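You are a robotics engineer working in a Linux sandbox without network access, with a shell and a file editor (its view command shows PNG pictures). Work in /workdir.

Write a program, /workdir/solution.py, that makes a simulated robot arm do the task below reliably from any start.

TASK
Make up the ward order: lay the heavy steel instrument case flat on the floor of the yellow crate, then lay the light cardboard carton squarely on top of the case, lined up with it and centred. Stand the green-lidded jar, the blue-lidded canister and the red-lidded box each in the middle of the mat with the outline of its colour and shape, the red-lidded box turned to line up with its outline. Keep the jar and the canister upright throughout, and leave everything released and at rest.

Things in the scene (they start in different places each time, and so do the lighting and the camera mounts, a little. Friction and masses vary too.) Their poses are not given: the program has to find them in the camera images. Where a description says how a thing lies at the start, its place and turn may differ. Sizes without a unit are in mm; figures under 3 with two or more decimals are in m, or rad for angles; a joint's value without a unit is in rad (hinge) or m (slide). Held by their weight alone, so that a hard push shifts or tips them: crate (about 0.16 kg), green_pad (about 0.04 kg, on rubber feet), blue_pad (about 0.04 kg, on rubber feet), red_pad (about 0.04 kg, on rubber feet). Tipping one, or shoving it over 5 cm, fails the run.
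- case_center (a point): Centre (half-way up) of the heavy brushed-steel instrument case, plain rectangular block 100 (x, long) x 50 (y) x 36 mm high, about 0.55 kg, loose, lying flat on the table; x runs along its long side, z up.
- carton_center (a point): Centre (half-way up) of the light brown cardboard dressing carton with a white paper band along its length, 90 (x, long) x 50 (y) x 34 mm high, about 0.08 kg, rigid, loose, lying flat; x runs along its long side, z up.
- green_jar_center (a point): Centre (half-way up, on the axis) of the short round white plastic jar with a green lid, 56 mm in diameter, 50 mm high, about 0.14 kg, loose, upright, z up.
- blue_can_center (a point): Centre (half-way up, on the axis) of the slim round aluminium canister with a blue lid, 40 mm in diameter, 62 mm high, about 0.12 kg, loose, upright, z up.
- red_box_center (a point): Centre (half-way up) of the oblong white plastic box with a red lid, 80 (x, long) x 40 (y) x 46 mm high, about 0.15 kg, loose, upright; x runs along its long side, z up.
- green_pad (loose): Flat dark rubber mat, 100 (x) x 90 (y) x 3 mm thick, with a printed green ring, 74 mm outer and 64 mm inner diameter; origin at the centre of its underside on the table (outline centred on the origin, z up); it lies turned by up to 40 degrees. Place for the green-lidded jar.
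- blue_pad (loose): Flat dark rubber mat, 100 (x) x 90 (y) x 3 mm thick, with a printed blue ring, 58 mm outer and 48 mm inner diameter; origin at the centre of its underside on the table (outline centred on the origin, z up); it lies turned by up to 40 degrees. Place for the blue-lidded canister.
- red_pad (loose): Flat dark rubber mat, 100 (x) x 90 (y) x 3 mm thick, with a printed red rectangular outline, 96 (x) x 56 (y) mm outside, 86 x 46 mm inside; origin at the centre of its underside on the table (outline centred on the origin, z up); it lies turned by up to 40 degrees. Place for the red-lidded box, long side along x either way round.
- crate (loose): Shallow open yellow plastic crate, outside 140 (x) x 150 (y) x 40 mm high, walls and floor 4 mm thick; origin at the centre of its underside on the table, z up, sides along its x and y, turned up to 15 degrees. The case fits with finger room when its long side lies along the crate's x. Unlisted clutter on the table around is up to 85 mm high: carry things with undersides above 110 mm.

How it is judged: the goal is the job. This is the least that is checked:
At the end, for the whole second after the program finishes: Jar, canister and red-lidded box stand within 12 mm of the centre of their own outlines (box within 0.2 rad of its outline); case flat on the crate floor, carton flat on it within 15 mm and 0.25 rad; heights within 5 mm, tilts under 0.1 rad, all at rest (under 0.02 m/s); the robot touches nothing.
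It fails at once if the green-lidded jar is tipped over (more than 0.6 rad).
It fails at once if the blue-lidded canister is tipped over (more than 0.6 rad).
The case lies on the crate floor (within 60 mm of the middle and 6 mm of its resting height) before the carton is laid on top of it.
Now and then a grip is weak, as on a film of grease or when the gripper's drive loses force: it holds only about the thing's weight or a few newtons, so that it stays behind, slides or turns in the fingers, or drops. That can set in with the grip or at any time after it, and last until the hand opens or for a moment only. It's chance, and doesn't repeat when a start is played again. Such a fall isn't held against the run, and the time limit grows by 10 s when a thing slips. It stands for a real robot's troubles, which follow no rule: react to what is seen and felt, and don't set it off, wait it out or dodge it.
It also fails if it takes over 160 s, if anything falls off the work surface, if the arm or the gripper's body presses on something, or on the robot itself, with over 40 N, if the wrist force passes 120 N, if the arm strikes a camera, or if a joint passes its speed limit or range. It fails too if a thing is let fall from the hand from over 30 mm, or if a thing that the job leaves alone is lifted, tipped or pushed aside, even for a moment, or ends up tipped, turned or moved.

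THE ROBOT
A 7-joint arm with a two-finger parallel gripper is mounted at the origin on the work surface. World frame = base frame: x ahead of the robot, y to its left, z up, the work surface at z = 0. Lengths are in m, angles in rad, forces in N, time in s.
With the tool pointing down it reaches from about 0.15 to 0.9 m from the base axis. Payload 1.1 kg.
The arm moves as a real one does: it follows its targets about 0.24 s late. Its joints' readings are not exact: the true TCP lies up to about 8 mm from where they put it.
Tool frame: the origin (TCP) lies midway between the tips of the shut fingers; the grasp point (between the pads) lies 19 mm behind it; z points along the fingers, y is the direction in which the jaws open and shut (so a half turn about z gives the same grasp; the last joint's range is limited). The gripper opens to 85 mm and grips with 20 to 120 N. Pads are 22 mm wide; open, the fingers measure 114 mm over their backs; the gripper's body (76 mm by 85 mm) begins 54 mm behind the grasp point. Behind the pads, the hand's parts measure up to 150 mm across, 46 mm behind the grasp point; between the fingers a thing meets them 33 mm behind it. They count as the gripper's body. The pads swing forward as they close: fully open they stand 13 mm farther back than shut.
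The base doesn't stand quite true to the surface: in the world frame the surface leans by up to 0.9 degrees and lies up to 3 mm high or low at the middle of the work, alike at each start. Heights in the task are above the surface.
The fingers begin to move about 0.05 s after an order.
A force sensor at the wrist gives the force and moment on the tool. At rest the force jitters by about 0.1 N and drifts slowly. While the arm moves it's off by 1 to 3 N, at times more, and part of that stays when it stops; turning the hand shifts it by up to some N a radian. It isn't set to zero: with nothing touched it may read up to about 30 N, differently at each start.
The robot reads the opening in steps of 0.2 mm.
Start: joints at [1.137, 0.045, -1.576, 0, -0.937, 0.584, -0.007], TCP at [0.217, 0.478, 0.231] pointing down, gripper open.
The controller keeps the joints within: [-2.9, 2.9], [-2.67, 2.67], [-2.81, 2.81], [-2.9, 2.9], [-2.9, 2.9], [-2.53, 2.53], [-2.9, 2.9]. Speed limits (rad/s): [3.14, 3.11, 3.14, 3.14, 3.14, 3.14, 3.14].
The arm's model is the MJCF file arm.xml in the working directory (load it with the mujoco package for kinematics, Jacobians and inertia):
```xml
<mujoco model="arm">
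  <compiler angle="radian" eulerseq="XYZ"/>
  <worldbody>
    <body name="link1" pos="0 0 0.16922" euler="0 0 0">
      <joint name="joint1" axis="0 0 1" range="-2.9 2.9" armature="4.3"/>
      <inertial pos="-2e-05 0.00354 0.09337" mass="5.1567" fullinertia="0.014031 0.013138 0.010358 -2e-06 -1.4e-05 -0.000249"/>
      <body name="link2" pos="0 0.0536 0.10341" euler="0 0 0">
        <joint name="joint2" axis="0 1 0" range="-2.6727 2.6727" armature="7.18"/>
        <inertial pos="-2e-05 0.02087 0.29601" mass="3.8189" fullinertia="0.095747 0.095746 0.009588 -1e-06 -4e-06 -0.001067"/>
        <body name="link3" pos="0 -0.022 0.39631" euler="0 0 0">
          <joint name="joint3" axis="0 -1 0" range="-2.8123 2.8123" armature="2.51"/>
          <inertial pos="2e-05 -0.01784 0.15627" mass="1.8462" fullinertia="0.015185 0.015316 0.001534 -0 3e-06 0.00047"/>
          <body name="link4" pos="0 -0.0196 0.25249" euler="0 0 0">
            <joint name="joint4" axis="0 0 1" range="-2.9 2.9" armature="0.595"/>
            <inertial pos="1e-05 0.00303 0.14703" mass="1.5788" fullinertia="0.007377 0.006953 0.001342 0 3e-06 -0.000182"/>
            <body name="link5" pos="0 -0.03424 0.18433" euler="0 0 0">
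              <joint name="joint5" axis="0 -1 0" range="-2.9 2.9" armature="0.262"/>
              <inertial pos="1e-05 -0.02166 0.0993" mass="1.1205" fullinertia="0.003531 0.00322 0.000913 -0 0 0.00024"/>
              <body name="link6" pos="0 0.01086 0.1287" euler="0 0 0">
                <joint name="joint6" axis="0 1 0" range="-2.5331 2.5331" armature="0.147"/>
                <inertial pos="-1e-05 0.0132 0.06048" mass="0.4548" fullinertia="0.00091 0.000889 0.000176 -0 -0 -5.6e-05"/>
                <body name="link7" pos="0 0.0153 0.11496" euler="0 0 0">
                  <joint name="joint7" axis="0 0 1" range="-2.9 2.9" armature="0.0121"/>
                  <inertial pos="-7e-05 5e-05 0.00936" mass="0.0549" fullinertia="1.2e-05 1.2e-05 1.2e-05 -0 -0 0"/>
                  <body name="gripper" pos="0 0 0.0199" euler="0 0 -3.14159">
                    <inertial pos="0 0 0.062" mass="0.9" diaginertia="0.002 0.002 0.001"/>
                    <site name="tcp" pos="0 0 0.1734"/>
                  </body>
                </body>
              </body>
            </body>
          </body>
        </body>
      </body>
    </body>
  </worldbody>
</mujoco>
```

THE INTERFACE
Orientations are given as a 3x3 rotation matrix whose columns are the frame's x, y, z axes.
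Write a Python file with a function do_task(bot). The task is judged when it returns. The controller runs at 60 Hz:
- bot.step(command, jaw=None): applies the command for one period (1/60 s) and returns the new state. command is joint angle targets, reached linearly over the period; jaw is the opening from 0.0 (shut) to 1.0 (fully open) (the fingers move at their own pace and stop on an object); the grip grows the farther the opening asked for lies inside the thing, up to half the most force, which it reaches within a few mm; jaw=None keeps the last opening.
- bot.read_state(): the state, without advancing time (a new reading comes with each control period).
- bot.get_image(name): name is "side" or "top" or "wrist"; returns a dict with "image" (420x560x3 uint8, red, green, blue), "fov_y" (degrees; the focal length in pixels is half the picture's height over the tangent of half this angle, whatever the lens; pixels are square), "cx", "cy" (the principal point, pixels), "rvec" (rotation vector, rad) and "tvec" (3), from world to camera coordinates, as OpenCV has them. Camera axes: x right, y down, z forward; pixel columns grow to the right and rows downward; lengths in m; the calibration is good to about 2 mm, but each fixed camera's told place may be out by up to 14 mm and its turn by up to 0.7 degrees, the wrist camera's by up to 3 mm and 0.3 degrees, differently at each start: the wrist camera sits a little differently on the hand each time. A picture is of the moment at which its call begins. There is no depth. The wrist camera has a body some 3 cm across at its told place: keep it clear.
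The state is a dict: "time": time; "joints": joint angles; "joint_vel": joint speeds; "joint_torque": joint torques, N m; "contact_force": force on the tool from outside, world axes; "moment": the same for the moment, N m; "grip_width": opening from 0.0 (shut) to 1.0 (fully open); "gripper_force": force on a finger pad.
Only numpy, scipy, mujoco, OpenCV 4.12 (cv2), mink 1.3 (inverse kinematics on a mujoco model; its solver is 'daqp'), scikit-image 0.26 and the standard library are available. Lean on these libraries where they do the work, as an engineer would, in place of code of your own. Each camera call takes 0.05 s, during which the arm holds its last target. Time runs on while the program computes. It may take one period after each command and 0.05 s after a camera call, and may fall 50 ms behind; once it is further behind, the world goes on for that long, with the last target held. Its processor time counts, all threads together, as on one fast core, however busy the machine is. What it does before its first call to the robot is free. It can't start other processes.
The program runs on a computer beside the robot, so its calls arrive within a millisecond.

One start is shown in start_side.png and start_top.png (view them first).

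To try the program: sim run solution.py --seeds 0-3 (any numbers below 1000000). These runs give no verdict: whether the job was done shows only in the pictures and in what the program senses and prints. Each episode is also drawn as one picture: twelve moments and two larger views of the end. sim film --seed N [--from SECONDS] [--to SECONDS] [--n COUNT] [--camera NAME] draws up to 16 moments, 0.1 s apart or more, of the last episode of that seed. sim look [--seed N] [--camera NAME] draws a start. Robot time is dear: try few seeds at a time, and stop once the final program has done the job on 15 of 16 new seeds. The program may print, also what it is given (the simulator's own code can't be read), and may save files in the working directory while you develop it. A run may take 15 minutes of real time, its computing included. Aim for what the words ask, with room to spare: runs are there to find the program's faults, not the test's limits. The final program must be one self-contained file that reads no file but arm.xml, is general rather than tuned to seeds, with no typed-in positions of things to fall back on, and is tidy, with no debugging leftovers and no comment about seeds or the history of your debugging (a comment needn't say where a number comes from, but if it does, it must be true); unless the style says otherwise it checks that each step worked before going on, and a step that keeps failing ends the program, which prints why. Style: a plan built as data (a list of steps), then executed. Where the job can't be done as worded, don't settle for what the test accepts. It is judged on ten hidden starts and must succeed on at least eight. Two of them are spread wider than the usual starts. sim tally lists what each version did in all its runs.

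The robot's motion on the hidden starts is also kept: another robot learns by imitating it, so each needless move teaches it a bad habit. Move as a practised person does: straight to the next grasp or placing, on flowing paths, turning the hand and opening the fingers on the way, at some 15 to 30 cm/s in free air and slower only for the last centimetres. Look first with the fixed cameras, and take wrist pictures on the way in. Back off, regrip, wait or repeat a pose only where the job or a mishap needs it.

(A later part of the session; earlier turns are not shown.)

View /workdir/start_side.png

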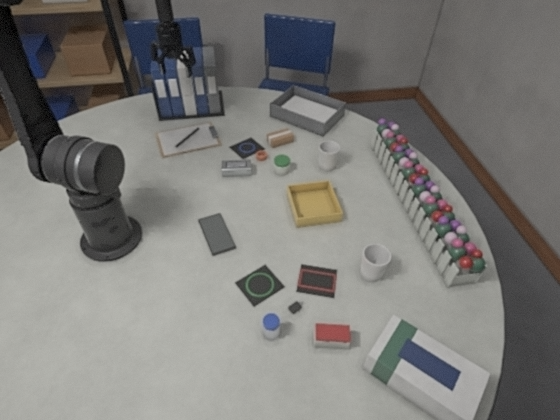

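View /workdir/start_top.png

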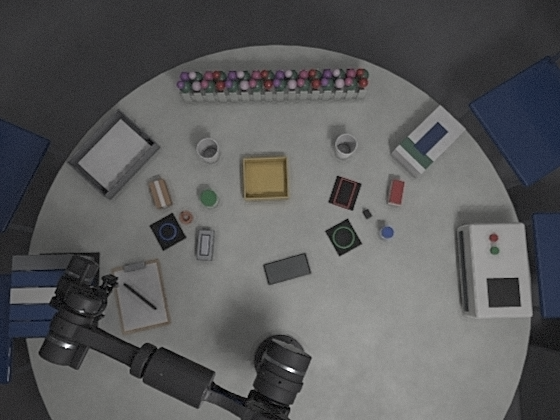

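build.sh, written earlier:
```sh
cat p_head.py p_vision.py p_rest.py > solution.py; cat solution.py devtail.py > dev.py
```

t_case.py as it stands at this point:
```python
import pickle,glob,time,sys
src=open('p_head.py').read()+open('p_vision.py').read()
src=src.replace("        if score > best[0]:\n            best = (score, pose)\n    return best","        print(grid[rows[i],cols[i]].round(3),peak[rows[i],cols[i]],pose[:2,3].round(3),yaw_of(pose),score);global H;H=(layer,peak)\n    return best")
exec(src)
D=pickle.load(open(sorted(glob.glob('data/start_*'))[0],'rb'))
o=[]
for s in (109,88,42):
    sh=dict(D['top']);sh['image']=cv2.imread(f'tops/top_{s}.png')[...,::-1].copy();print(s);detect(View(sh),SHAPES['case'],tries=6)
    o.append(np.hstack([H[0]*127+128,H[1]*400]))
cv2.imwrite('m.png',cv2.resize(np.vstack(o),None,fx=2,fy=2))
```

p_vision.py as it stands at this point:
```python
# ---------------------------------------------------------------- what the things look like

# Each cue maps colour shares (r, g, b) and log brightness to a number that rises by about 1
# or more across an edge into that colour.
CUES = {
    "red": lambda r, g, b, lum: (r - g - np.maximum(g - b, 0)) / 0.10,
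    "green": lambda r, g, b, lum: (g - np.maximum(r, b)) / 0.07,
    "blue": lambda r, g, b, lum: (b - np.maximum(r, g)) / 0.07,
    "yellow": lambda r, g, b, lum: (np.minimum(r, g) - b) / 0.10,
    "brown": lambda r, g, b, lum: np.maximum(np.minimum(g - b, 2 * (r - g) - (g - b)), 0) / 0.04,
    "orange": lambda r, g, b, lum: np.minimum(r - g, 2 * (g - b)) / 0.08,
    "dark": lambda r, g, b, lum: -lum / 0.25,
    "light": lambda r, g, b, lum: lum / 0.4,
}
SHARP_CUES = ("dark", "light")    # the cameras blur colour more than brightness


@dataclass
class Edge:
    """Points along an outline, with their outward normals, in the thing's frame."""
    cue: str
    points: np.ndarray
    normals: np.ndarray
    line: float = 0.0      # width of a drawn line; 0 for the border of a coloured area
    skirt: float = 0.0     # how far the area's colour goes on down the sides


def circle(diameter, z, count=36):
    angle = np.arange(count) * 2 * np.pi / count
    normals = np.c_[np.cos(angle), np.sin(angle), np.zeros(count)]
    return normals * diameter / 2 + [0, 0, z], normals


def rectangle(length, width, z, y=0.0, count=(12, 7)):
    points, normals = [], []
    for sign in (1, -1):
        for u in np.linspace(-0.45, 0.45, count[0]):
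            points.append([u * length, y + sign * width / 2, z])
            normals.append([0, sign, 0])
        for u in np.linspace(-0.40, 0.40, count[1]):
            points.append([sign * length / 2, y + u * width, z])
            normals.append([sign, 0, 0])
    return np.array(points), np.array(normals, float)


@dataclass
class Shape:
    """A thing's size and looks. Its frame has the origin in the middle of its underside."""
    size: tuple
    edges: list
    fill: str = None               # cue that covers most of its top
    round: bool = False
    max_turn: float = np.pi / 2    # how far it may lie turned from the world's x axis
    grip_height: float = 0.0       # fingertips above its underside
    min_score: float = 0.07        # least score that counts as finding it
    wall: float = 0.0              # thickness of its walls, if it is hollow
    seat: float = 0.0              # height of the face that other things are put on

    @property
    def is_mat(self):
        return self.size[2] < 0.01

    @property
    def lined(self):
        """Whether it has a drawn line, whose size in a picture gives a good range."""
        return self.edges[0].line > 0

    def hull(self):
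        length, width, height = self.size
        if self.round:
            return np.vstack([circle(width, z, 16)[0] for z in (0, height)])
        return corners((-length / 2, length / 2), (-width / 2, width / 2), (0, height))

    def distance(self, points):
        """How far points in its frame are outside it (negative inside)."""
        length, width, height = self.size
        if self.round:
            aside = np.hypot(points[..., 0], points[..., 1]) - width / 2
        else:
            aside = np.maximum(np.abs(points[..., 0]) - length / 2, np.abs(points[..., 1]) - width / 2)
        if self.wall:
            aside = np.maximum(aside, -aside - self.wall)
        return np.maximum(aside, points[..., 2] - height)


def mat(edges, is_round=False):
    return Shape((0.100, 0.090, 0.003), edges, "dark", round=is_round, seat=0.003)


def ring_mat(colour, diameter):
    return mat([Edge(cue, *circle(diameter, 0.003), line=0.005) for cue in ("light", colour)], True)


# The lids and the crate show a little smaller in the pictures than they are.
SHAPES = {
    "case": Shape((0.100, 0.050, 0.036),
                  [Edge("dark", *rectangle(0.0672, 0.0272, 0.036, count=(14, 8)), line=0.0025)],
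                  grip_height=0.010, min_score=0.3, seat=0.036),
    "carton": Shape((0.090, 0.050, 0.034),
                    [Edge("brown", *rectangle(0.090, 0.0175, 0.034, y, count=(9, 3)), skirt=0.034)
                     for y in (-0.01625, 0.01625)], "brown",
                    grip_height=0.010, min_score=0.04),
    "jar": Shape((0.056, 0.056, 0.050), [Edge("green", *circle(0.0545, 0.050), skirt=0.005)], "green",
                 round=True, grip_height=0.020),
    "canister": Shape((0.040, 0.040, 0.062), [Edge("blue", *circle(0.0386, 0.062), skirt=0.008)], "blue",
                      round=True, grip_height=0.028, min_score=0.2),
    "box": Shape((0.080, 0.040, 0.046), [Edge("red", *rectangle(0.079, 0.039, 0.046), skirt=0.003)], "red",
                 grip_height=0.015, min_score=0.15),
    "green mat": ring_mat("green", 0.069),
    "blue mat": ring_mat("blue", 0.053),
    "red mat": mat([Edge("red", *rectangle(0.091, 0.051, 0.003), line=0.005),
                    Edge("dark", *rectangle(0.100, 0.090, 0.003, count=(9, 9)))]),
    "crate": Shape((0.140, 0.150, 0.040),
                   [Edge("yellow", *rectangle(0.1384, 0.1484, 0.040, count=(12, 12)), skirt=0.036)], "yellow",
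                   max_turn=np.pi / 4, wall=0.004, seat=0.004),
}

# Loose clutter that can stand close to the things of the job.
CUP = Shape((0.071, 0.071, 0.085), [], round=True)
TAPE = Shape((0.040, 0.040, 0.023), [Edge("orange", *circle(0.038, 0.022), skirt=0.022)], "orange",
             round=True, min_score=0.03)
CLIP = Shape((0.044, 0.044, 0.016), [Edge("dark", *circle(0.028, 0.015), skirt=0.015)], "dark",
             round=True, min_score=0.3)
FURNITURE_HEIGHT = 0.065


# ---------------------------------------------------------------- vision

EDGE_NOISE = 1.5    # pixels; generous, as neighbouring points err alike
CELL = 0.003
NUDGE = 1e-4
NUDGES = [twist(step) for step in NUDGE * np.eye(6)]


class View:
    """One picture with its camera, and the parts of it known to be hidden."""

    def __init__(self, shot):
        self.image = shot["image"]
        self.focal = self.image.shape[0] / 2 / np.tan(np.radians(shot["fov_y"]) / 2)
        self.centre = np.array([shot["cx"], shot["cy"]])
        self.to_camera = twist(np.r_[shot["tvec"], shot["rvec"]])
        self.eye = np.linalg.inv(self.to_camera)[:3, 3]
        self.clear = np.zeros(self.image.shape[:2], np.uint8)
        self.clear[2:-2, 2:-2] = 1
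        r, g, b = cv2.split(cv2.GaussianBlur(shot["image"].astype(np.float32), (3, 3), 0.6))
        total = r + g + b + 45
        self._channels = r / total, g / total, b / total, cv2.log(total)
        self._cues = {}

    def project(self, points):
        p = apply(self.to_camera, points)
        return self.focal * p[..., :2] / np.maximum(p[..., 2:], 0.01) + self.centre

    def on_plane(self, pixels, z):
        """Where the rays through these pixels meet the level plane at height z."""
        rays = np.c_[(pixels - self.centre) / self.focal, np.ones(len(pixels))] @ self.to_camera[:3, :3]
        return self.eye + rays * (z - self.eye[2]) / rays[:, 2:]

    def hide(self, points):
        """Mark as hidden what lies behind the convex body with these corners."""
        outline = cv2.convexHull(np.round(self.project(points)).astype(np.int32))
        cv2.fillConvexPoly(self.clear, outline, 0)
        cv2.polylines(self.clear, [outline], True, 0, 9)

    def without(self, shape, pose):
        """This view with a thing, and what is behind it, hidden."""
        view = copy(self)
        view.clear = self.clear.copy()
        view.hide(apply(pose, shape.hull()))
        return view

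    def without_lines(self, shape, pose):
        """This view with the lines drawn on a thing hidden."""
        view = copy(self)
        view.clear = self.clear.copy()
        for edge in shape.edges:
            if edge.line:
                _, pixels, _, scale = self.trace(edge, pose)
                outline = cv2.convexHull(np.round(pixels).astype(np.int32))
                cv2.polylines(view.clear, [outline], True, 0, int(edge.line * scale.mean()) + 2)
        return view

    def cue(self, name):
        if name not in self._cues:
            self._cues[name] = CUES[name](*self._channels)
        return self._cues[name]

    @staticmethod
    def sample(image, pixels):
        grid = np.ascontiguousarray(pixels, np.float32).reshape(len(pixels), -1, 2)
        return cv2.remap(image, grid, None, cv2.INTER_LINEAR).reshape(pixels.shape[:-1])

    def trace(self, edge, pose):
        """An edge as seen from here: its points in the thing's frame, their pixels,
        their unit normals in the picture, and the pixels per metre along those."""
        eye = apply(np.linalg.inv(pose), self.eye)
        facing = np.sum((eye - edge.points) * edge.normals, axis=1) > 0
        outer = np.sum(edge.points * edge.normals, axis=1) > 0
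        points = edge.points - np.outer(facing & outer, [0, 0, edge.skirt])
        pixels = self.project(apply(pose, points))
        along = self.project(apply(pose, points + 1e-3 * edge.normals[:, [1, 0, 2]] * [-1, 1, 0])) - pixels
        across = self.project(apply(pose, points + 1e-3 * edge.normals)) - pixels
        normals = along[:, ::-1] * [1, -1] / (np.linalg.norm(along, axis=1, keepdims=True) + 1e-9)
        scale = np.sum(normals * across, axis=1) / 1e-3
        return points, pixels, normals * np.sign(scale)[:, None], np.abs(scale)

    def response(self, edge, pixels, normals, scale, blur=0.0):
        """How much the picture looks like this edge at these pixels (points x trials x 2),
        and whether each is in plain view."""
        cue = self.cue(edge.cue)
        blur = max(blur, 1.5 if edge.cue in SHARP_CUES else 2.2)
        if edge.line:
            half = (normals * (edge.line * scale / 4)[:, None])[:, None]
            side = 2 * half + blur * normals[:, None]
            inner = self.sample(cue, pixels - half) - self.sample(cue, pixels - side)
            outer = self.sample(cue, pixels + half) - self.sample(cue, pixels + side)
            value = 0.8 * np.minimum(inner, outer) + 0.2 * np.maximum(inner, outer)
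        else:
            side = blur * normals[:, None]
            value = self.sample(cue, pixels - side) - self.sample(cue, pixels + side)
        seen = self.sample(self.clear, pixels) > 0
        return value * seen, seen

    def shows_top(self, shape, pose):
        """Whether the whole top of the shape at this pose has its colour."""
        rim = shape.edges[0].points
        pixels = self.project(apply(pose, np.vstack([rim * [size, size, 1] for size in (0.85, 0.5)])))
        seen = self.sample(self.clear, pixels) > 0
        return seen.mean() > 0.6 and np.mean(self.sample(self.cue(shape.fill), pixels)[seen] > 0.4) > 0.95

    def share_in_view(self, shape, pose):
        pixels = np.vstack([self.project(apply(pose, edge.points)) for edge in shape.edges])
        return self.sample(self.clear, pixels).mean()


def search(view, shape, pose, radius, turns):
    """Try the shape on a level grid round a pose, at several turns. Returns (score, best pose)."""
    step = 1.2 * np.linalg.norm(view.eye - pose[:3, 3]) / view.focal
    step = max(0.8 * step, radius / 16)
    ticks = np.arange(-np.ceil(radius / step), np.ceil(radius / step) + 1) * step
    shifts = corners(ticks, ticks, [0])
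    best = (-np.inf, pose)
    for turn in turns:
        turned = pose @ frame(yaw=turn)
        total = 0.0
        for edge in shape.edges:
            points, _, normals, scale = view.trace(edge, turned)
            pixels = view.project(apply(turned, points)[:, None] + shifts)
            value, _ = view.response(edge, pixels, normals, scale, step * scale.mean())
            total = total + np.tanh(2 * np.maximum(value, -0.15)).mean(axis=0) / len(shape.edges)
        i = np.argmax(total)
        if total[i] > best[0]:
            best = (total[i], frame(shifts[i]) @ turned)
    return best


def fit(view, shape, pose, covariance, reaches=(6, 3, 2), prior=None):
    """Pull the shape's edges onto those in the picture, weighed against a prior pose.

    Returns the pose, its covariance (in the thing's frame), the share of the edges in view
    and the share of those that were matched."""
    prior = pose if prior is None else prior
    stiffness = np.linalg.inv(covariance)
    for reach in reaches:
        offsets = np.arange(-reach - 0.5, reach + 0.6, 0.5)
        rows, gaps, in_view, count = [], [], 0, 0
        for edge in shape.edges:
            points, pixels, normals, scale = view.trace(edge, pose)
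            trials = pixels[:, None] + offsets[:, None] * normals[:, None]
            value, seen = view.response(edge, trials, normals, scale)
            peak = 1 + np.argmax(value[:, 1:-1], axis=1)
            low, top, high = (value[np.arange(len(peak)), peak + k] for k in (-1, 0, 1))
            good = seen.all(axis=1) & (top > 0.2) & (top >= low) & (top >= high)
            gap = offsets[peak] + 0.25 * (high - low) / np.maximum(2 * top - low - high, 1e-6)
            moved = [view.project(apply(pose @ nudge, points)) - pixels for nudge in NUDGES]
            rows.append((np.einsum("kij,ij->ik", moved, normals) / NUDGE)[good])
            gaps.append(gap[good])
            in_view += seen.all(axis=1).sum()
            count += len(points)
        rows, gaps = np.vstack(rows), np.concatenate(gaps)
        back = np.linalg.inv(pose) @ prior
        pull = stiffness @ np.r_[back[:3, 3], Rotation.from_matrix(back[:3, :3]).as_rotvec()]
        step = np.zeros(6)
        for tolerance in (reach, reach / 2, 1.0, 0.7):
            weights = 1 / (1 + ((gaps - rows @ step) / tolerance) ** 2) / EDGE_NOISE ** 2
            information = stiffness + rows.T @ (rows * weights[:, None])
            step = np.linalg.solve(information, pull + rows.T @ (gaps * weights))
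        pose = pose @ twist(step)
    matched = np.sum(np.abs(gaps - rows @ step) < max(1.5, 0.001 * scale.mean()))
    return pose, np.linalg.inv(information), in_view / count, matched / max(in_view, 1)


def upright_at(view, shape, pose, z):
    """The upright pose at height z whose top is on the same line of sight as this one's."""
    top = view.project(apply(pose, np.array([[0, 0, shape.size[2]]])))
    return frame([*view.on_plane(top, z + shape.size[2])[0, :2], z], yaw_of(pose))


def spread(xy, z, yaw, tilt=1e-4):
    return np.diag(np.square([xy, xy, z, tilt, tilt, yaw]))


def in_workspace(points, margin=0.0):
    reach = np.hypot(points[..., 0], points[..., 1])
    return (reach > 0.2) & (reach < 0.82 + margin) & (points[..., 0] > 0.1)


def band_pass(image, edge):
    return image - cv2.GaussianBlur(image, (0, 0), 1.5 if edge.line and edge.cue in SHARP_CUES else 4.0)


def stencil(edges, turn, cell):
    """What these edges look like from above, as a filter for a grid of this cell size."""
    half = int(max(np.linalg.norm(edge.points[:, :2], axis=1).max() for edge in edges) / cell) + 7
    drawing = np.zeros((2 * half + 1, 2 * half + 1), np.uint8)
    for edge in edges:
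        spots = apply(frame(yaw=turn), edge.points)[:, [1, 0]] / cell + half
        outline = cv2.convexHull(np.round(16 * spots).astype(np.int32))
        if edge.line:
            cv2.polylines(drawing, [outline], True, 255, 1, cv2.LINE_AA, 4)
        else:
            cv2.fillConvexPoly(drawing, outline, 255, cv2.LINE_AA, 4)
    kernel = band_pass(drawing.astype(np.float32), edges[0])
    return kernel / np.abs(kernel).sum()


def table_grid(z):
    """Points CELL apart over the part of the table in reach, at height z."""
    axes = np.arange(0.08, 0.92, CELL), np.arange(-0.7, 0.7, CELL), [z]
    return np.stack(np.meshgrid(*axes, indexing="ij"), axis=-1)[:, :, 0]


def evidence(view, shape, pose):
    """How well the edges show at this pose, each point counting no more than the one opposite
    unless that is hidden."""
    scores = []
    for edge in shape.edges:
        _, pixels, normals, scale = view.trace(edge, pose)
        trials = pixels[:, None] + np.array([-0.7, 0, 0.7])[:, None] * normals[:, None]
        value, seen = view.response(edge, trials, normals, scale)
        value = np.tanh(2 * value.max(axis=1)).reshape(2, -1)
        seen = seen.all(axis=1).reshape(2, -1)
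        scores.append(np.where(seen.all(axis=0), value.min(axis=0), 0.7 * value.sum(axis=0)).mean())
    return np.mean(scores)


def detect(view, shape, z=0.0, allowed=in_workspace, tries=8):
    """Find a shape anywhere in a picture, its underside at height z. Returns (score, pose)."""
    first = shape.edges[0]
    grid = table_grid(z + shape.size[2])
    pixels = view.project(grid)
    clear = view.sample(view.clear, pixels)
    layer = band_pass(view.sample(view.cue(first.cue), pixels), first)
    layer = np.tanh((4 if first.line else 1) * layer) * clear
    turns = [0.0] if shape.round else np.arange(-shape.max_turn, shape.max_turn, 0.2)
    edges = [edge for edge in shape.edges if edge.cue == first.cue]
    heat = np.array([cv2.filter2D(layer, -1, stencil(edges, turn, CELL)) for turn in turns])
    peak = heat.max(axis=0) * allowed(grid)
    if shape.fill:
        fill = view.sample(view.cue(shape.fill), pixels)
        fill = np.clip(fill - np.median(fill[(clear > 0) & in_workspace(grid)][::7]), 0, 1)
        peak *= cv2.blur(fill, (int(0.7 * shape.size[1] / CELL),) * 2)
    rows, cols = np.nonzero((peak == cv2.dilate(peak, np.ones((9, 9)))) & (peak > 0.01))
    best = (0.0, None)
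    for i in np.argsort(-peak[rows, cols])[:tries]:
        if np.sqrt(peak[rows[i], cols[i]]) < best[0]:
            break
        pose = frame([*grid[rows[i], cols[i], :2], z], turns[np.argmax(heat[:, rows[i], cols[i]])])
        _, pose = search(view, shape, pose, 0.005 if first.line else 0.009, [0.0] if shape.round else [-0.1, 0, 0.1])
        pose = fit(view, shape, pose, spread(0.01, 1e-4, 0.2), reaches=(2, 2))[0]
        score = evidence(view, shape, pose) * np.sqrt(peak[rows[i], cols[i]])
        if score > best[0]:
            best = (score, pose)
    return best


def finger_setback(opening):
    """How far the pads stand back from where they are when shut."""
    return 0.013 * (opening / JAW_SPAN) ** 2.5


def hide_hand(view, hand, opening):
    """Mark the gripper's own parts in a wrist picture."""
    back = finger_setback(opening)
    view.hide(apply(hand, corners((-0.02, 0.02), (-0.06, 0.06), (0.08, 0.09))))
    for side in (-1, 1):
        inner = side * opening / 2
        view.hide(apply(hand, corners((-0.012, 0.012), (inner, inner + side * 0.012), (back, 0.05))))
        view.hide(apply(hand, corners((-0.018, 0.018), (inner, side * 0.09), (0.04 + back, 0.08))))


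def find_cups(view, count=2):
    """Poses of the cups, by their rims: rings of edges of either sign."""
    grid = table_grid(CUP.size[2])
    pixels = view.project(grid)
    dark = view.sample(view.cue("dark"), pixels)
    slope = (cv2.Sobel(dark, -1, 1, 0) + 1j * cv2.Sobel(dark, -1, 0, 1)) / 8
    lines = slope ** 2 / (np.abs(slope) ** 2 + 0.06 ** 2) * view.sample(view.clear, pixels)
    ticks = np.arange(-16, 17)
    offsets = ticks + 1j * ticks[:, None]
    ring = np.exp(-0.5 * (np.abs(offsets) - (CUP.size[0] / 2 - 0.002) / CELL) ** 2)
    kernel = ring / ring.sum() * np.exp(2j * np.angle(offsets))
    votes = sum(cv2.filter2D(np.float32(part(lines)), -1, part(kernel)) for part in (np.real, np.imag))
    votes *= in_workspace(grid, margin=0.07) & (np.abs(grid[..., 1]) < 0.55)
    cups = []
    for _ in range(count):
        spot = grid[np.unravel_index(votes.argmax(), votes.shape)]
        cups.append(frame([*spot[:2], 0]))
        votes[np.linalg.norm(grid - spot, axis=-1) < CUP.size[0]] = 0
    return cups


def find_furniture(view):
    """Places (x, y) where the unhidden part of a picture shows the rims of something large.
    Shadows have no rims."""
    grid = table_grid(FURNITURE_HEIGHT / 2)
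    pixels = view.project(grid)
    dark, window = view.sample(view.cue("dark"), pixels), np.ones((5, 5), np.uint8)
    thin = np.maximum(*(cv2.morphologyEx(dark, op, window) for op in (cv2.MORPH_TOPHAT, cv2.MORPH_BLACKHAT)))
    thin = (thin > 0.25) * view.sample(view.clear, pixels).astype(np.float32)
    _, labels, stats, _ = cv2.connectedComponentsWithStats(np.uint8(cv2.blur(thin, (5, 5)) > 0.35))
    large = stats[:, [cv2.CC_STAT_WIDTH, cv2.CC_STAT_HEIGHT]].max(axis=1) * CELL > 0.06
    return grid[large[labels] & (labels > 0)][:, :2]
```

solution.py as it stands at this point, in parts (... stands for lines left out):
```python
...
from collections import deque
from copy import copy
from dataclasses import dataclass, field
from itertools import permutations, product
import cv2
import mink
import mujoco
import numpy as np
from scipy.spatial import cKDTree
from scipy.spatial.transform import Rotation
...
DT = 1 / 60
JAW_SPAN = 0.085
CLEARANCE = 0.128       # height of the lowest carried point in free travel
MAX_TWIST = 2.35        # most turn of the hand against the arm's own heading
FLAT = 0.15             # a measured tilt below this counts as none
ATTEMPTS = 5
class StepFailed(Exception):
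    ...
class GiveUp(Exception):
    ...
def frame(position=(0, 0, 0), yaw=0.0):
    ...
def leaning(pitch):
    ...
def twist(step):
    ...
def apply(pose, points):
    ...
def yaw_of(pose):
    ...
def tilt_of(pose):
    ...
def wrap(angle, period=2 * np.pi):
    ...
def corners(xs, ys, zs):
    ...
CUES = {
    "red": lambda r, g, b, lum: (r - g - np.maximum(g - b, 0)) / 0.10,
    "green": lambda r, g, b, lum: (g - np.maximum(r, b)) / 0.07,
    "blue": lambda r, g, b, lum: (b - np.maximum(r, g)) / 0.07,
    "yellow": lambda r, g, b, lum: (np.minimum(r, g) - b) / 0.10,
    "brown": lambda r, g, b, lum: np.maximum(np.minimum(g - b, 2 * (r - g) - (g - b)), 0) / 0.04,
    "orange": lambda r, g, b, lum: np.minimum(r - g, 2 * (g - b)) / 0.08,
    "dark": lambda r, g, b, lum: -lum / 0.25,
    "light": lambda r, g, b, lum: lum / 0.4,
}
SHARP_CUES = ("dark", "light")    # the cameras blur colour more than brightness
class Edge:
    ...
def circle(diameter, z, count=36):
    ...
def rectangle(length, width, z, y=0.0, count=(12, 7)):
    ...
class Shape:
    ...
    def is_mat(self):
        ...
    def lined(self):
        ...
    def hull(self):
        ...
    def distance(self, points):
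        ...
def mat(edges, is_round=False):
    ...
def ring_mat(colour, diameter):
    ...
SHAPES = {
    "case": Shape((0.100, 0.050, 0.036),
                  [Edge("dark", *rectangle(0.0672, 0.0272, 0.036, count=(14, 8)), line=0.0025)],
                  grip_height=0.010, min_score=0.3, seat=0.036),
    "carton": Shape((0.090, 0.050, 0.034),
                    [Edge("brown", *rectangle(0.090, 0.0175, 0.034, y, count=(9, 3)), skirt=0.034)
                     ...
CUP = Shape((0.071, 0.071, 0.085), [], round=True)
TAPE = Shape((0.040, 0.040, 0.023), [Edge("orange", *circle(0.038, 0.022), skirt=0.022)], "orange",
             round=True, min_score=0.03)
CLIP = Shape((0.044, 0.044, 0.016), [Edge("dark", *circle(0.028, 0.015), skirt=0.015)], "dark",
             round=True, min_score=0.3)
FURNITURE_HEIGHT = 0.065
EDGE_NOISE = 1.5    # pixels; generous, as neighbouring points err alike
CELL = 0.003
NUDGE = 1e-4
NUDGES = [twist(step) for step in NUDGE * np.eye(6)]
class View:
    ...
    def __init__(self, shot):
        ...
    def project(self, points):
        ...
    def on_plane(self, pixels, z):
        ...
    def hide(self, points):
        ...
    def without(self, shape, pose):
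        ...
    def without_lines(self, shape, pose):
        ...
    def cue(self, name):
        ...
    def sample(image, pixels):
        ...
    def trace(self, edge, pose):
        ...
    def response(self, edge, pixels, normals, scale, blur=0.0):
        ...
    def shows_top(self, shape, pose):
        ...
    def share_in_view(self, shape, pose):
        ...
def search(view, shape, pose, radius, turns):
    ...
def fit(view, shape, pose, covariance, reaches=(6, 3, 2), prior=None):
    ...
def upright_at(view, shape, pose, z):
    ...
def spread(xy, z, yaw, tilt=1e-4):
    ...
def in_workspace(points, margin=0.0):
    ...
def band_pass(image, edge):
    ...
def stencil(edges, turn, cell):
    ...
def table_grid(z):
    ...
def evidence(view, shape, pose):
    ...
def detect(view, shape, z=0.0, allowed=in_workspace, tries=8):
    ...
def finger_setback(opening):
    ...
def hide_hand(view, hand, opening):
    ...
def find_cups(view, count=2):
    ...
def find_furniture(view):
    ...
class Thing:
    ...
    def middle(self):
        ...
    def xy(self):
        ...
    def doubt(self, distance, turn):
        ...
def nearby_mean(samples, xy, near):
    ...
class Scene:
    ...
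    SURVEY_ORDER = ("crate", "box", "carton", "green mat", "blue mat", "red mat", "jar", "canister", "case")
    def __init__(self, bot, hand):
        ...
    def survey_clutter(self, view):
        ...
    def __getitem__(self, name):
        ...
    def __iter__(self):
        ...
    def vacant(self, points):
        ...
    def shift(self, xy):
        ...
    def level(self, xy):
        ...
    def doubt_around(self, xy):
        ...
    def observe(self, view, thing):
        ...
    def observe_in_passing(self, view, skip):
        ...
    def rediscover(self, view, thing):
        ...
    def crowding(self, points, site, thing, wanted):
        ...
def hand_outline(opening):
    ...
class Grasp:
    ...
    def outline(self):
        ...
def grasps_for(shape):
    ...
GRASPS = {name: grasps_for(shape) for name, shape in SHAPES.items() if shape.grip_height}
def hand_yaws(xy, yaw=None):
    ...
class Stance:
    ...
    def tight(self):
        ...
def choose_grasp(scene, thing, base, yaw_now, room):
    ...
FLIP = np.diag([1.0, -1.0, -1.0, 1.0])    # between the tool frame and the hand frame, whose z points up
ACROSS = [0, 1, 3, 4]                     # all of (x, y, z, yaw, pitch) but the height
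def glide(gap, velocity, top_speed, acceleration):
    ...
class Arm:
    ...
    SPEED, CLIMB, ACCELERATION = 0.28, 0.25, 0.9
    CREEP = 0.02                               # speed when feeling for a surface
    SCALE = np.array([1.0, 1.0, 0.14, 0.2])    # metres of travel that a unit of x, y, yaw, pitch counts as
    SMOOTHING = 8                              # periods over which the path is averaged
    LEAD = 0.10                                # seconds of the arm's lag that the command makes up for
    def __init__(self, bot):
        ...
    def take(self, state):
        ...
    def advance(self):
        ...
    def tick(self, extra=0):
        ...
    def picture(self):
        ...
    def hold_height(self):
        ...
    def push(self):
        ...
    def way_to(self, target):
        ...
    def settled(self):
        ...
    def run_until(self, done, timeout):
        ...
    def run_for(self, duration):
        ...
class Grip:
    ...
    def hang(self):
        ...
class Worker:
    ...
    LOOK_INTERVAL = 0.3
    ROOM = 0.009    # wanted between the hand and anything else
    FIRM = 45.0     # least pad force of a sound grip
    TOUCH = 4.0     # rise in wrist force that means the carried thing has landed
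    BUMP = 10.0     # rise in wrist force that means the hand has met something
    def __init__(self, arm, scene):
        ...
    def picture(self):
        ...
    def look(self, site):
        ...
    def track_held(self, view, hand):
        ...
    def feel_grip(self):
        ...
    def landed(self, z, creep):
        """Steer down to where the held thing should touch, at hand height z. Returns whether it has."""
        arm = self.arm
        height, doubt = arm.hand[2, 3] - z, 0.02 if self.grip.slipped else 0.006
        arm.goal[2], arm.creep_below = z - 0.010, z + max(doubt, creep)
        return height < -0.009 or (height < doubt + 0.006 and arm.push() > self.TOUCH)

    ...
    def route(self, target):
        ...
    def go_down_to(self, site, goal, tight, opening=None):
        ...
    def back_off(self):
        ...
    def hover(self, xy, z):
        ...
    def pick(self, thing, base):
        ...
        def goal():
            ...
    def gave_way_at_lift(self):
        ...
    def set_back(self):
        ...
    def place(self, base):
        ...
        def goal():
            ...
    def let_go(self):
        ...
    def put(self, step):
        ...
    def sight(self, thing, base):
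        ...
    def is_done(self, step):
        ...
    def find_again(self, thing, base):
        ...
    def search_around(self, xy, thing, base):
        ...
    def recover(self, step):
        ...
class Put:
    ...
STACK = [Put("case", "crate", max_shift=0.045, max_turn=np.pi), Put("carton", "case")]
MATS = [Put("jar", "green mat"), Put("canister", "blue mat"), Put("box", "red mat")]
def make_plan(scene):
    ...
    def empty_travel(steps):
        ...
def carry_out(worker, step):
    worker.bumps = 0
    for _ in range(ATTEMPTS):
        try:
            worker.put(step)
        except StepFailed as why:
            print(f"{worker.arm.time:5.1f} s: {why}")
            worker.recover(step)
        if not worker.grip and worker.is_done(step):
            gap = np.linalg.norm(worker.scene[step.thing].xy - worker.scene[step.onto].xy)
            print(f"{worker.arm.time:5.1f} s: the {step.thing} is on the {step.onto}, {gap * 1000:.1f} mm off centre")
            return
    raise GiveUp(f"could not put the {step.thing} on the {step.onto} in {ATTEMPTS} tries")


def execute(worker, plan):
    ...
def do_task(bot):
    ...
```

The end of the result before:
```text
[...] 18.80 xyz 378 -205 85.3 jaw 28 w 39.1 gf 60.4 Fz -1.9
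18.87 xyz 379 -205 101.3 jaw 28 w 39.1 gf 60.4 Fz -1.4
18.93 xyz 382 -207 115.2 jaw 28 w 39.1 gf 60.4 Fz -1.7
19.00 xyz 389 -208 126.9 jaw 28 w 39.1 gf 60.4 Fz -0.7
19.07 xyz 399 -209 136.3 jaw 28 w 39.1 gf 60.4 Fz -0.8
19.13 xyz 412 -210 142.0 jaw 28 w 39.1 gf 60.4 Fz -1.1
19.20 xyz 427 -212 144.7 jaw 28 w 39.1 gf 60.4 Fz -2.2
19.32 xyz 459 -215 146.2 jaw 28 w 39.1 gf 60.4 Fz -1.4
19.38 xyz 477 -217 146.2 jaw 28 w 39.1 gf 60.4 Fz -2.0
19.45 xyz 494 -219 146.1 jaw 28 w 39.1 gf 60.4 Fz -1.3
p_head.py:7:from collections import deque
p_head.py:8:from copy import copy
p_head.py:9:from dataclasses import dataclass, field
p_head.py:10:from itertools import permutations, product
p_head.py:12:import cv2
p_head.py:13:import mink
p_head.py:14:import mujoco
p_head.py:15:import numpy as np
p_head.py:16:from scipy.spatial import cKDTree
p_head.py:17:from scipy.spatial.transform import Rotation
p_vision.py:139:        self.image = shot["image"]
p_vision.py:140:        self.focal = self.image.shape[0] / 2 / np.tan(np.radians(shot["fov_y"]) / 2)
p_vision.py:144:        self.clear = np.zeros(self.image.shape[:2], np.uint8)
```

```bash
cd /workdir && python - <<'E'
import re
s=open('p_vision.py').read()
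s=s.replace('''        self.image = shot["image"]
        self.focal = self.image.shape[0] / 2''','''        image = shot["image"]
        self.focal = image.shape[0] / 2''').replace("np.zeros(self.image.shape[:2]","np.zeros(image.shape[:2]").replace('cv2.GaussianBlur(shot["image"].astype','cv2.GaussianBlur(image.astype')
open('p_vision.py','w').write(s)
s=open('p_rest.py').read()
s=s.replace("0.02 if self.grip.slipped else 0.006","0.02 if self.grip.slipped else 0.008")
s=s.replace("height < doubt + 0.006 and arm.push()","height < doubt + 0.005 and arm.push()")
s=s.replace('''the {step.thing} is on the {step.onto}, {gap * 1000:.1f} mm off centre")''','''the {step.thing} is in place, {gap * 1000:.1f} mm off centre")''')
open('p_rest.py','w').write(s)
E
grep -n "\.image\b" *.py | grep -v "^solution\|^dev" | head; sed -i "s/^DROP=.*/DROP=('carton','box')/" inject.py; sh build.sh; sim run devdrop.py --seeds 14-15
```

```text
t_cup3.py:33:    v=V[s];c=frame([*P[s,1,:2],0]);px=v.project(P[s,1]).astype(int);I=cv2.resize(v.image[...,::-1],None,fx=5,fy=5,interpolation=cv2.INTER_CUBIC)
seed 14: ran (33.41 s, 1.97 s of it while the program computed)
  peaks (forces smoothed over 0.04 s; joint_speed as a share of its limit): {'wrist_N': 23.96, 'joint_speed': 0.54}
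  printed:
      7.8 s: the case is in place, 0.6 mm off centre
       INJECT carton 11.1 0.14
     12.6 s: the carton slipped out of the fingers
       rediscover carton True [ 0.593 -0.26  -0.006] 0.0
     17.0 s: the carton is in place, 0.8 mm off centre
     22.3 s: the canister is in place, 1.4 mm off centre
       INJECT box 27.6 0.69
     29.2 s: the box slipped out of the fingers
       rediscover box False [ 0.489  0.289 -0.005] 0.0
       rediscover box False [ 0.489  0.289 -0.005] 0.0
    Stopped: the box is nowhere to be seen the right way up.
    /workdir/data/run_265855575277.pkl touch [-0.3, 1.6, 0.3]
seed 15: ran (34.38 s, 2.04 s of it while the program computed)
  peaks (forces smoothed over 0.04 s; joint_speed as a share of its limit): {'wrist_N': 26.04, 'joint_speed': 0.33}
  printed:
     10.8 s: the case is in place, 2.4 mm off centre
       INJECT carton 15.5 0.81
     17.0 s: the carton slipped out of the fingers
       rediscover carton True [0.56  0.127 0.026] 0.0
       rediscover case True [0.498 0.278 0.025] 0.2
     19.5 s: the grip on the carton gave way
     24.3 s: the carton is not squarely on the case
       rediscover carton True [ 0.471  0.267 -0.003] 0.0
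     31.8 s: the carton is not squarely on the case
       rediscover carton True [ 0.476  0.282 -0.003] 0.0
    Stopped: there is no room for the fingers round the carton.
    /workdir/data/run_276632506265.pkl touch [-2.4, -111.8, -7.0, -9.2, -9.1]
seed 14 drawn, picture: /workdir/pics/film_33_14.png
seed 15 drawn, picture: /workdir/pics/film_33_15.png
2 run
```

View /workdir/pics/film_33_14.png

View /workdir/pics/film_33_15.png

```bash
cd /workdir && python rep.py data/run_276632506265.pkl | tail -90
```

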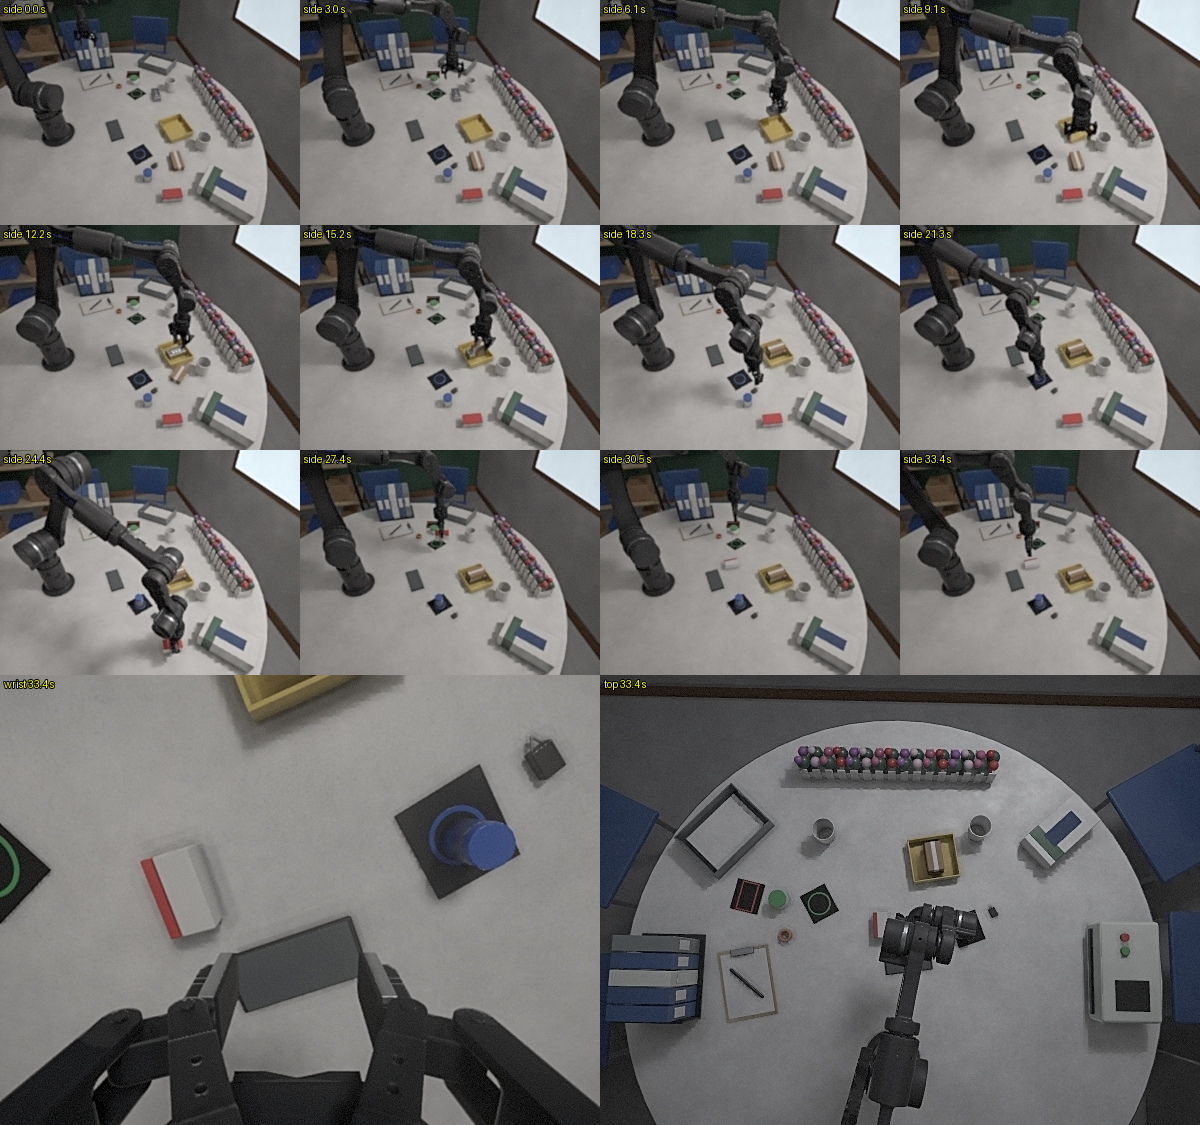

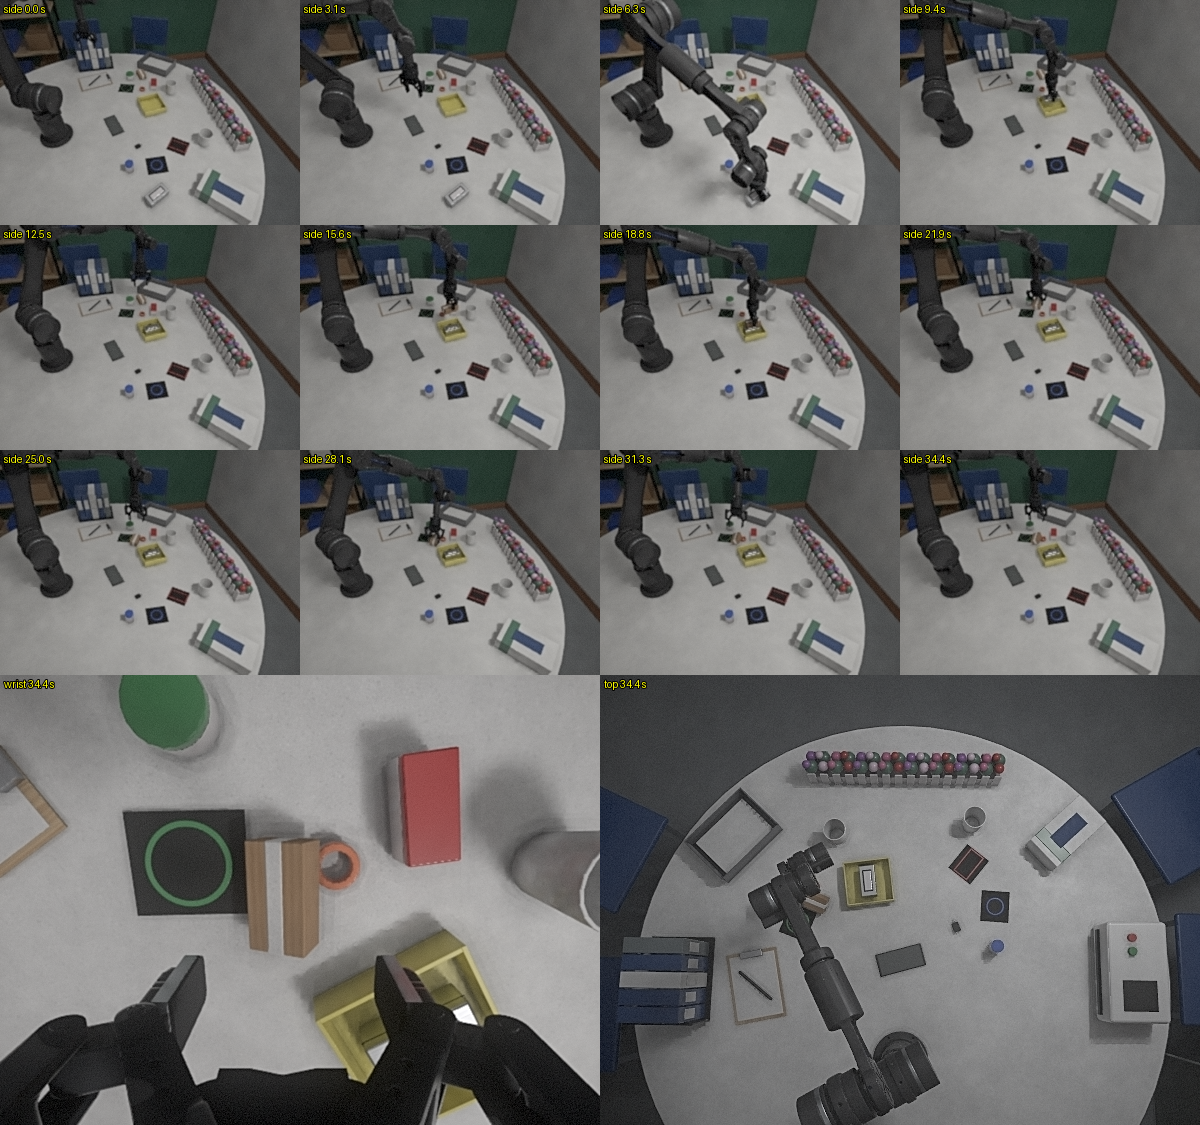

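```text
gaps [(np.float64(17.16), np.float64(0.183)), (np.float64(17.55), np.float64(0.392)), (np.float64(25.0), np.float64(0.317))]
2 1.34 z231 green mat True [424.7 323.4  -3.3] d [ -1.8 -17.7  -3.3] yaw 0.000 [1.3 1.4 2.6]
6 3.79 z169 blue mat True [ 475.6 -298.5   -6.5] d [-5.   8.8 -3.2] yaw 0.000 [0.4 1.  1.9]
7 4.34 z137 case False [ 437.7 -447.4   -6.3] d [0. 0. 0.] yaw 0.459 [10. 10.  4.]
8 4.66 z130 case False [ 437.7 -447.4   -6.3] d [0. 0. 0.] yaw 0.459 [10. 10.  4.]
8 4.66 z130 canister True [ 345.7 -291.6   -6.3] d [0.2 4.  0. ] yaw 0.000 [1.8 1.1 2.5]
9 4.97 z129 case True [ 438.6 -441.2   -3.7] d [0.8 4.5 2.6] yaw 0.459 [0.6 0.2 1.8]
10 5.29 z124 case True [ 438.8 -441.1   -4.5] d [ 0.2  0.1 -0.8] yaw 0.459 [0.5 0.2 1.4]
11 5.61 z57 case True [ 439.2 -441.    -5.5] d [ 0.4  0.1 -1. ] yaw 0.459 [0.4 0.2 0.9]
12 6.76      held case True [ -1.6   2.  -11.8] [0.  0.  0.1]
13 7.36      held case True [ -1.7   2.  -11.8] [0.  0.  0.1]
14 7.97      held case True [ -1.7   2.  -11.8] [0.  0.  0.1]
15 8.59      held case True [ -1.7   2.  -11.8] [0. 0. 0.]
15 8.59 z143 crate True [547.4 114.   -4.4] d [ 0.7  6.9 -0.3] yaw 0.138 [0.2 0.6 0.8]
16 8.91      held case True [ -1.6   2.  -11.8] [0. 0. 0.]
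16 8.91 z143 crate True [547.7 114.4  -4.4] d [0.3 0.4 0. ] yaw 0.140 [0.3 0.5 1. ]
17 9.22      held case True [ -1.8   1.9 -11.8] [0. 0. 0.]
17 9.22 z103 crate True [547.9 111.2  -4.4] d [ 0.2 -3.2  0. ] yaw 0.138 [0.3 0.3 0.7]
   halt t=10.24 height -2.4
18 10.78 z29 case True [550.2 111.8   2.5] d [2.  0.5 2.9] yaw 0.135 [0.4 0.2 0.7]
19 11.11 z108 case True [549.3 112.3   2. ] d [-0.9  0.6 -0.5] yaw 0.137 [0.4 0.2 1. ]
20 11.71 z132 box True [608.  309.9  -3. ] d [-1.7  5.3  0.7] yaw 1.343 [0.4 0.2 1.8]
21 12.11 z133 carton True [549.  451.3  -3.2] d [-1.5  0.7  0. ] yaw -1.437 [0.6 0.5 3. ]
21 12.11 z133 jar True [465.7 436.   -3.3] d [ 1.7 -0.2  0. ] yaw 0.000 [1.  0.6 1.8]
22 12.43 z133 carton True [550.1 450.5  -3.2] d [ 1.1 -0.8 -0. ] yaw -1.433 [0.4 0.2 1.6]
23 12.74 z103 carton True [551.4 450.6  -3.2] d [1.3 0.1 0. ] yaw -1.436 [1.1 0.2 1.9]
24 14.19      held carton True [ -2.    1.8 -12.1] [0.  0.  0.2]
25 14.81      held carton True [ -2.    1.7 -12.1] [0.  0.  0.2]
26 15.28      held carton True [ -2.2   1.7 -12.1] [0.  0.  0.1]
26 15.28 z144 case False [549.3 112.3   2. ] d [0. 0. 0.] yaw 0.137 [0.4 0.2 1. ]
27 15.59      held carton True [ -2.7   1.7 -12.1] [ 0.  0. -0.]
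27 15.59 z144 case False [549.3 112.3   2. ] d [0. 0. 0.] yaw 0.137 [0.4 0.2 1. ]
28 16.98 z147 carton True [560.  127.1  25.6] d [ 8.9  4.9 28. ] yaw 0.069 [2. 2. 4.]
28 16.98 z147 crate True [546.8 110.5  -2.4] d [-1.1 -0.7  2. ] yaw 0.137 [0.3 0.3 0.8]
28 16.98 z147 case False [549.3 112.3   2. ] d [0. 0. 0.] yaw 0.137 [12. 12.  4.]
29 17.16 z147 case True [497.7 278.4  25.3] d [-51.6 166.1  23.3] yaw 1.185 [2. 2. 4.]
30 17.57 z148 carton True [558.4 126.7  25.6] d [-1.5 -0.4 -0. ] yaw 0.067 [0.6 0.2 1.6]
30 17.57 z148 case True [497.6 278.6  25.4] d [-0.1  0.2  0.1] yaw 1.185 [0.8 1.8 1.6]
31 17.88 z135 carton True [559.8 127.1  25.6] d [1.4 0.4 0. ] yaw 0.065 [0.6 0.2 1.4]
   halt t=18.92 height -111.8
   halt t=19.38 height -7.0
32 19.53 z40 carton True [558.1 129.1  25.6] d [-1.7  2.  -0. ] yaw 0.064 [0.4 0.2 1. ]
33 20.70      held carton True [  0.4   2.2 -10. ] [0.  0.  0.2]
33 20.70 z120 case False [497.6 278.6  25.4] d [0. 0. 0.] yaw 1.185 [0.8 1.8 1.6]
34 21.02      held carton True [ -0.4   2.2 -10. ] [ 0.   0.  -0.3]
34 21.02 z141 case False [497.6 278.6  25.4] d [0. 0. 0.] yaw 1.185 [0.8 1.8 1.6]
35 21.33      held carton True [  0.1   2.3 -10. ] [ 0.   0.  -0.1]
35 21.33 z142 case False [497.6 278.6  25.4] d [0. 0. 0.] yaw 1.185 [0.8 1.8 1.6]
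36 21.65      held carton True [  0.3   2.4 -10. ] [ 0.   0.  -0.1]
36 21.65 z118 case False [497.6 278.6  25.4] d [0. 0. 0.] yaw 1.185 [0.8 1.8 1.6]
   halt t=22.80 height -9.2
37 23.33 z82 carton False [494.1 278.9  61.4] d [0. 0. 0.] yaw 1.185 [4. 4. 4.]
38 23.48 z112 carton False [494.1 278.9  61.4] d [0. 0. 0.] yaw 1.185 [4. 4. 4.]
39 24.30 z128 carton False [494.1 278.9  61.4] d [0. 0. 0.] yaw 1.185 [4. 4. 4.]
40 24.68 z140 carton True [471.  267.1  -3.1] d [-23.1 -11.8 -64.5] yaw 1.090 [2. 2. 4.]
41 25.02 z148 carton True [473.9 272.8  -3.1] d [ 3.   5.7 -0. ] yaw 1.093 [0.8 0.3 2.2]
41 25.02 z148 case False [497.6 278.6  25.4] d [0. 0. 0.] yaw 1.185 [0.8 1.8 1.6]
42 25.33 z138 carton True [473.2 271.7  -3.1] d [-0.8 -1.  -0. ] yaw 1.092 [1.  0.3 2. ]
42 25.33 z138 case False [497.6 278.6  25.4] d [0. 0. 0.] yaw 1.185 [0.8 1.8 1.6]
43 25.65 z127 carton True [473.9 271.6  -3.1] d [ 0.7 -0.1  0. ] yaw 1.092 [0.7 0.2 1.5]
43 25.65 z127 case False [497.6 278.6  25.4] d [0. 0. 0.] yaw 1.185 [0.8 1.8 1.6]
44 25.97 z93 carton True [476.5 275.3  -3.1] d [2.6 3.6 0. ] yaw 1.094 [0.6 0.2 1.1]
44 25.97 z93 case False [497.6 278.6  25.4] d [0. 0. 0.] yaw 1.185 [0.8 1.8 1.6]
   halt t=30.28 height -9.1
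45 30.82 z84 carton False [494.  279.1  61.4] d [0. 0. 0.] yaw 1.185 [4. 4. 4.]
46 30.97 z113 carton False [494.  279.1  61.4] d [0. 0. 0.] yaw 1.185 [4. 4. 4.]
47 31.78 z128 carton False [494.  279.1  61.4] d [0. 0. 0.] yaw 1.185 [4. 4. 4.]
48 32.50 z150 carton True [476.3 282.3  -3.1] d [-17.6   3.2 -64.5] yaw 1.193 [2. 2. 4.]
```

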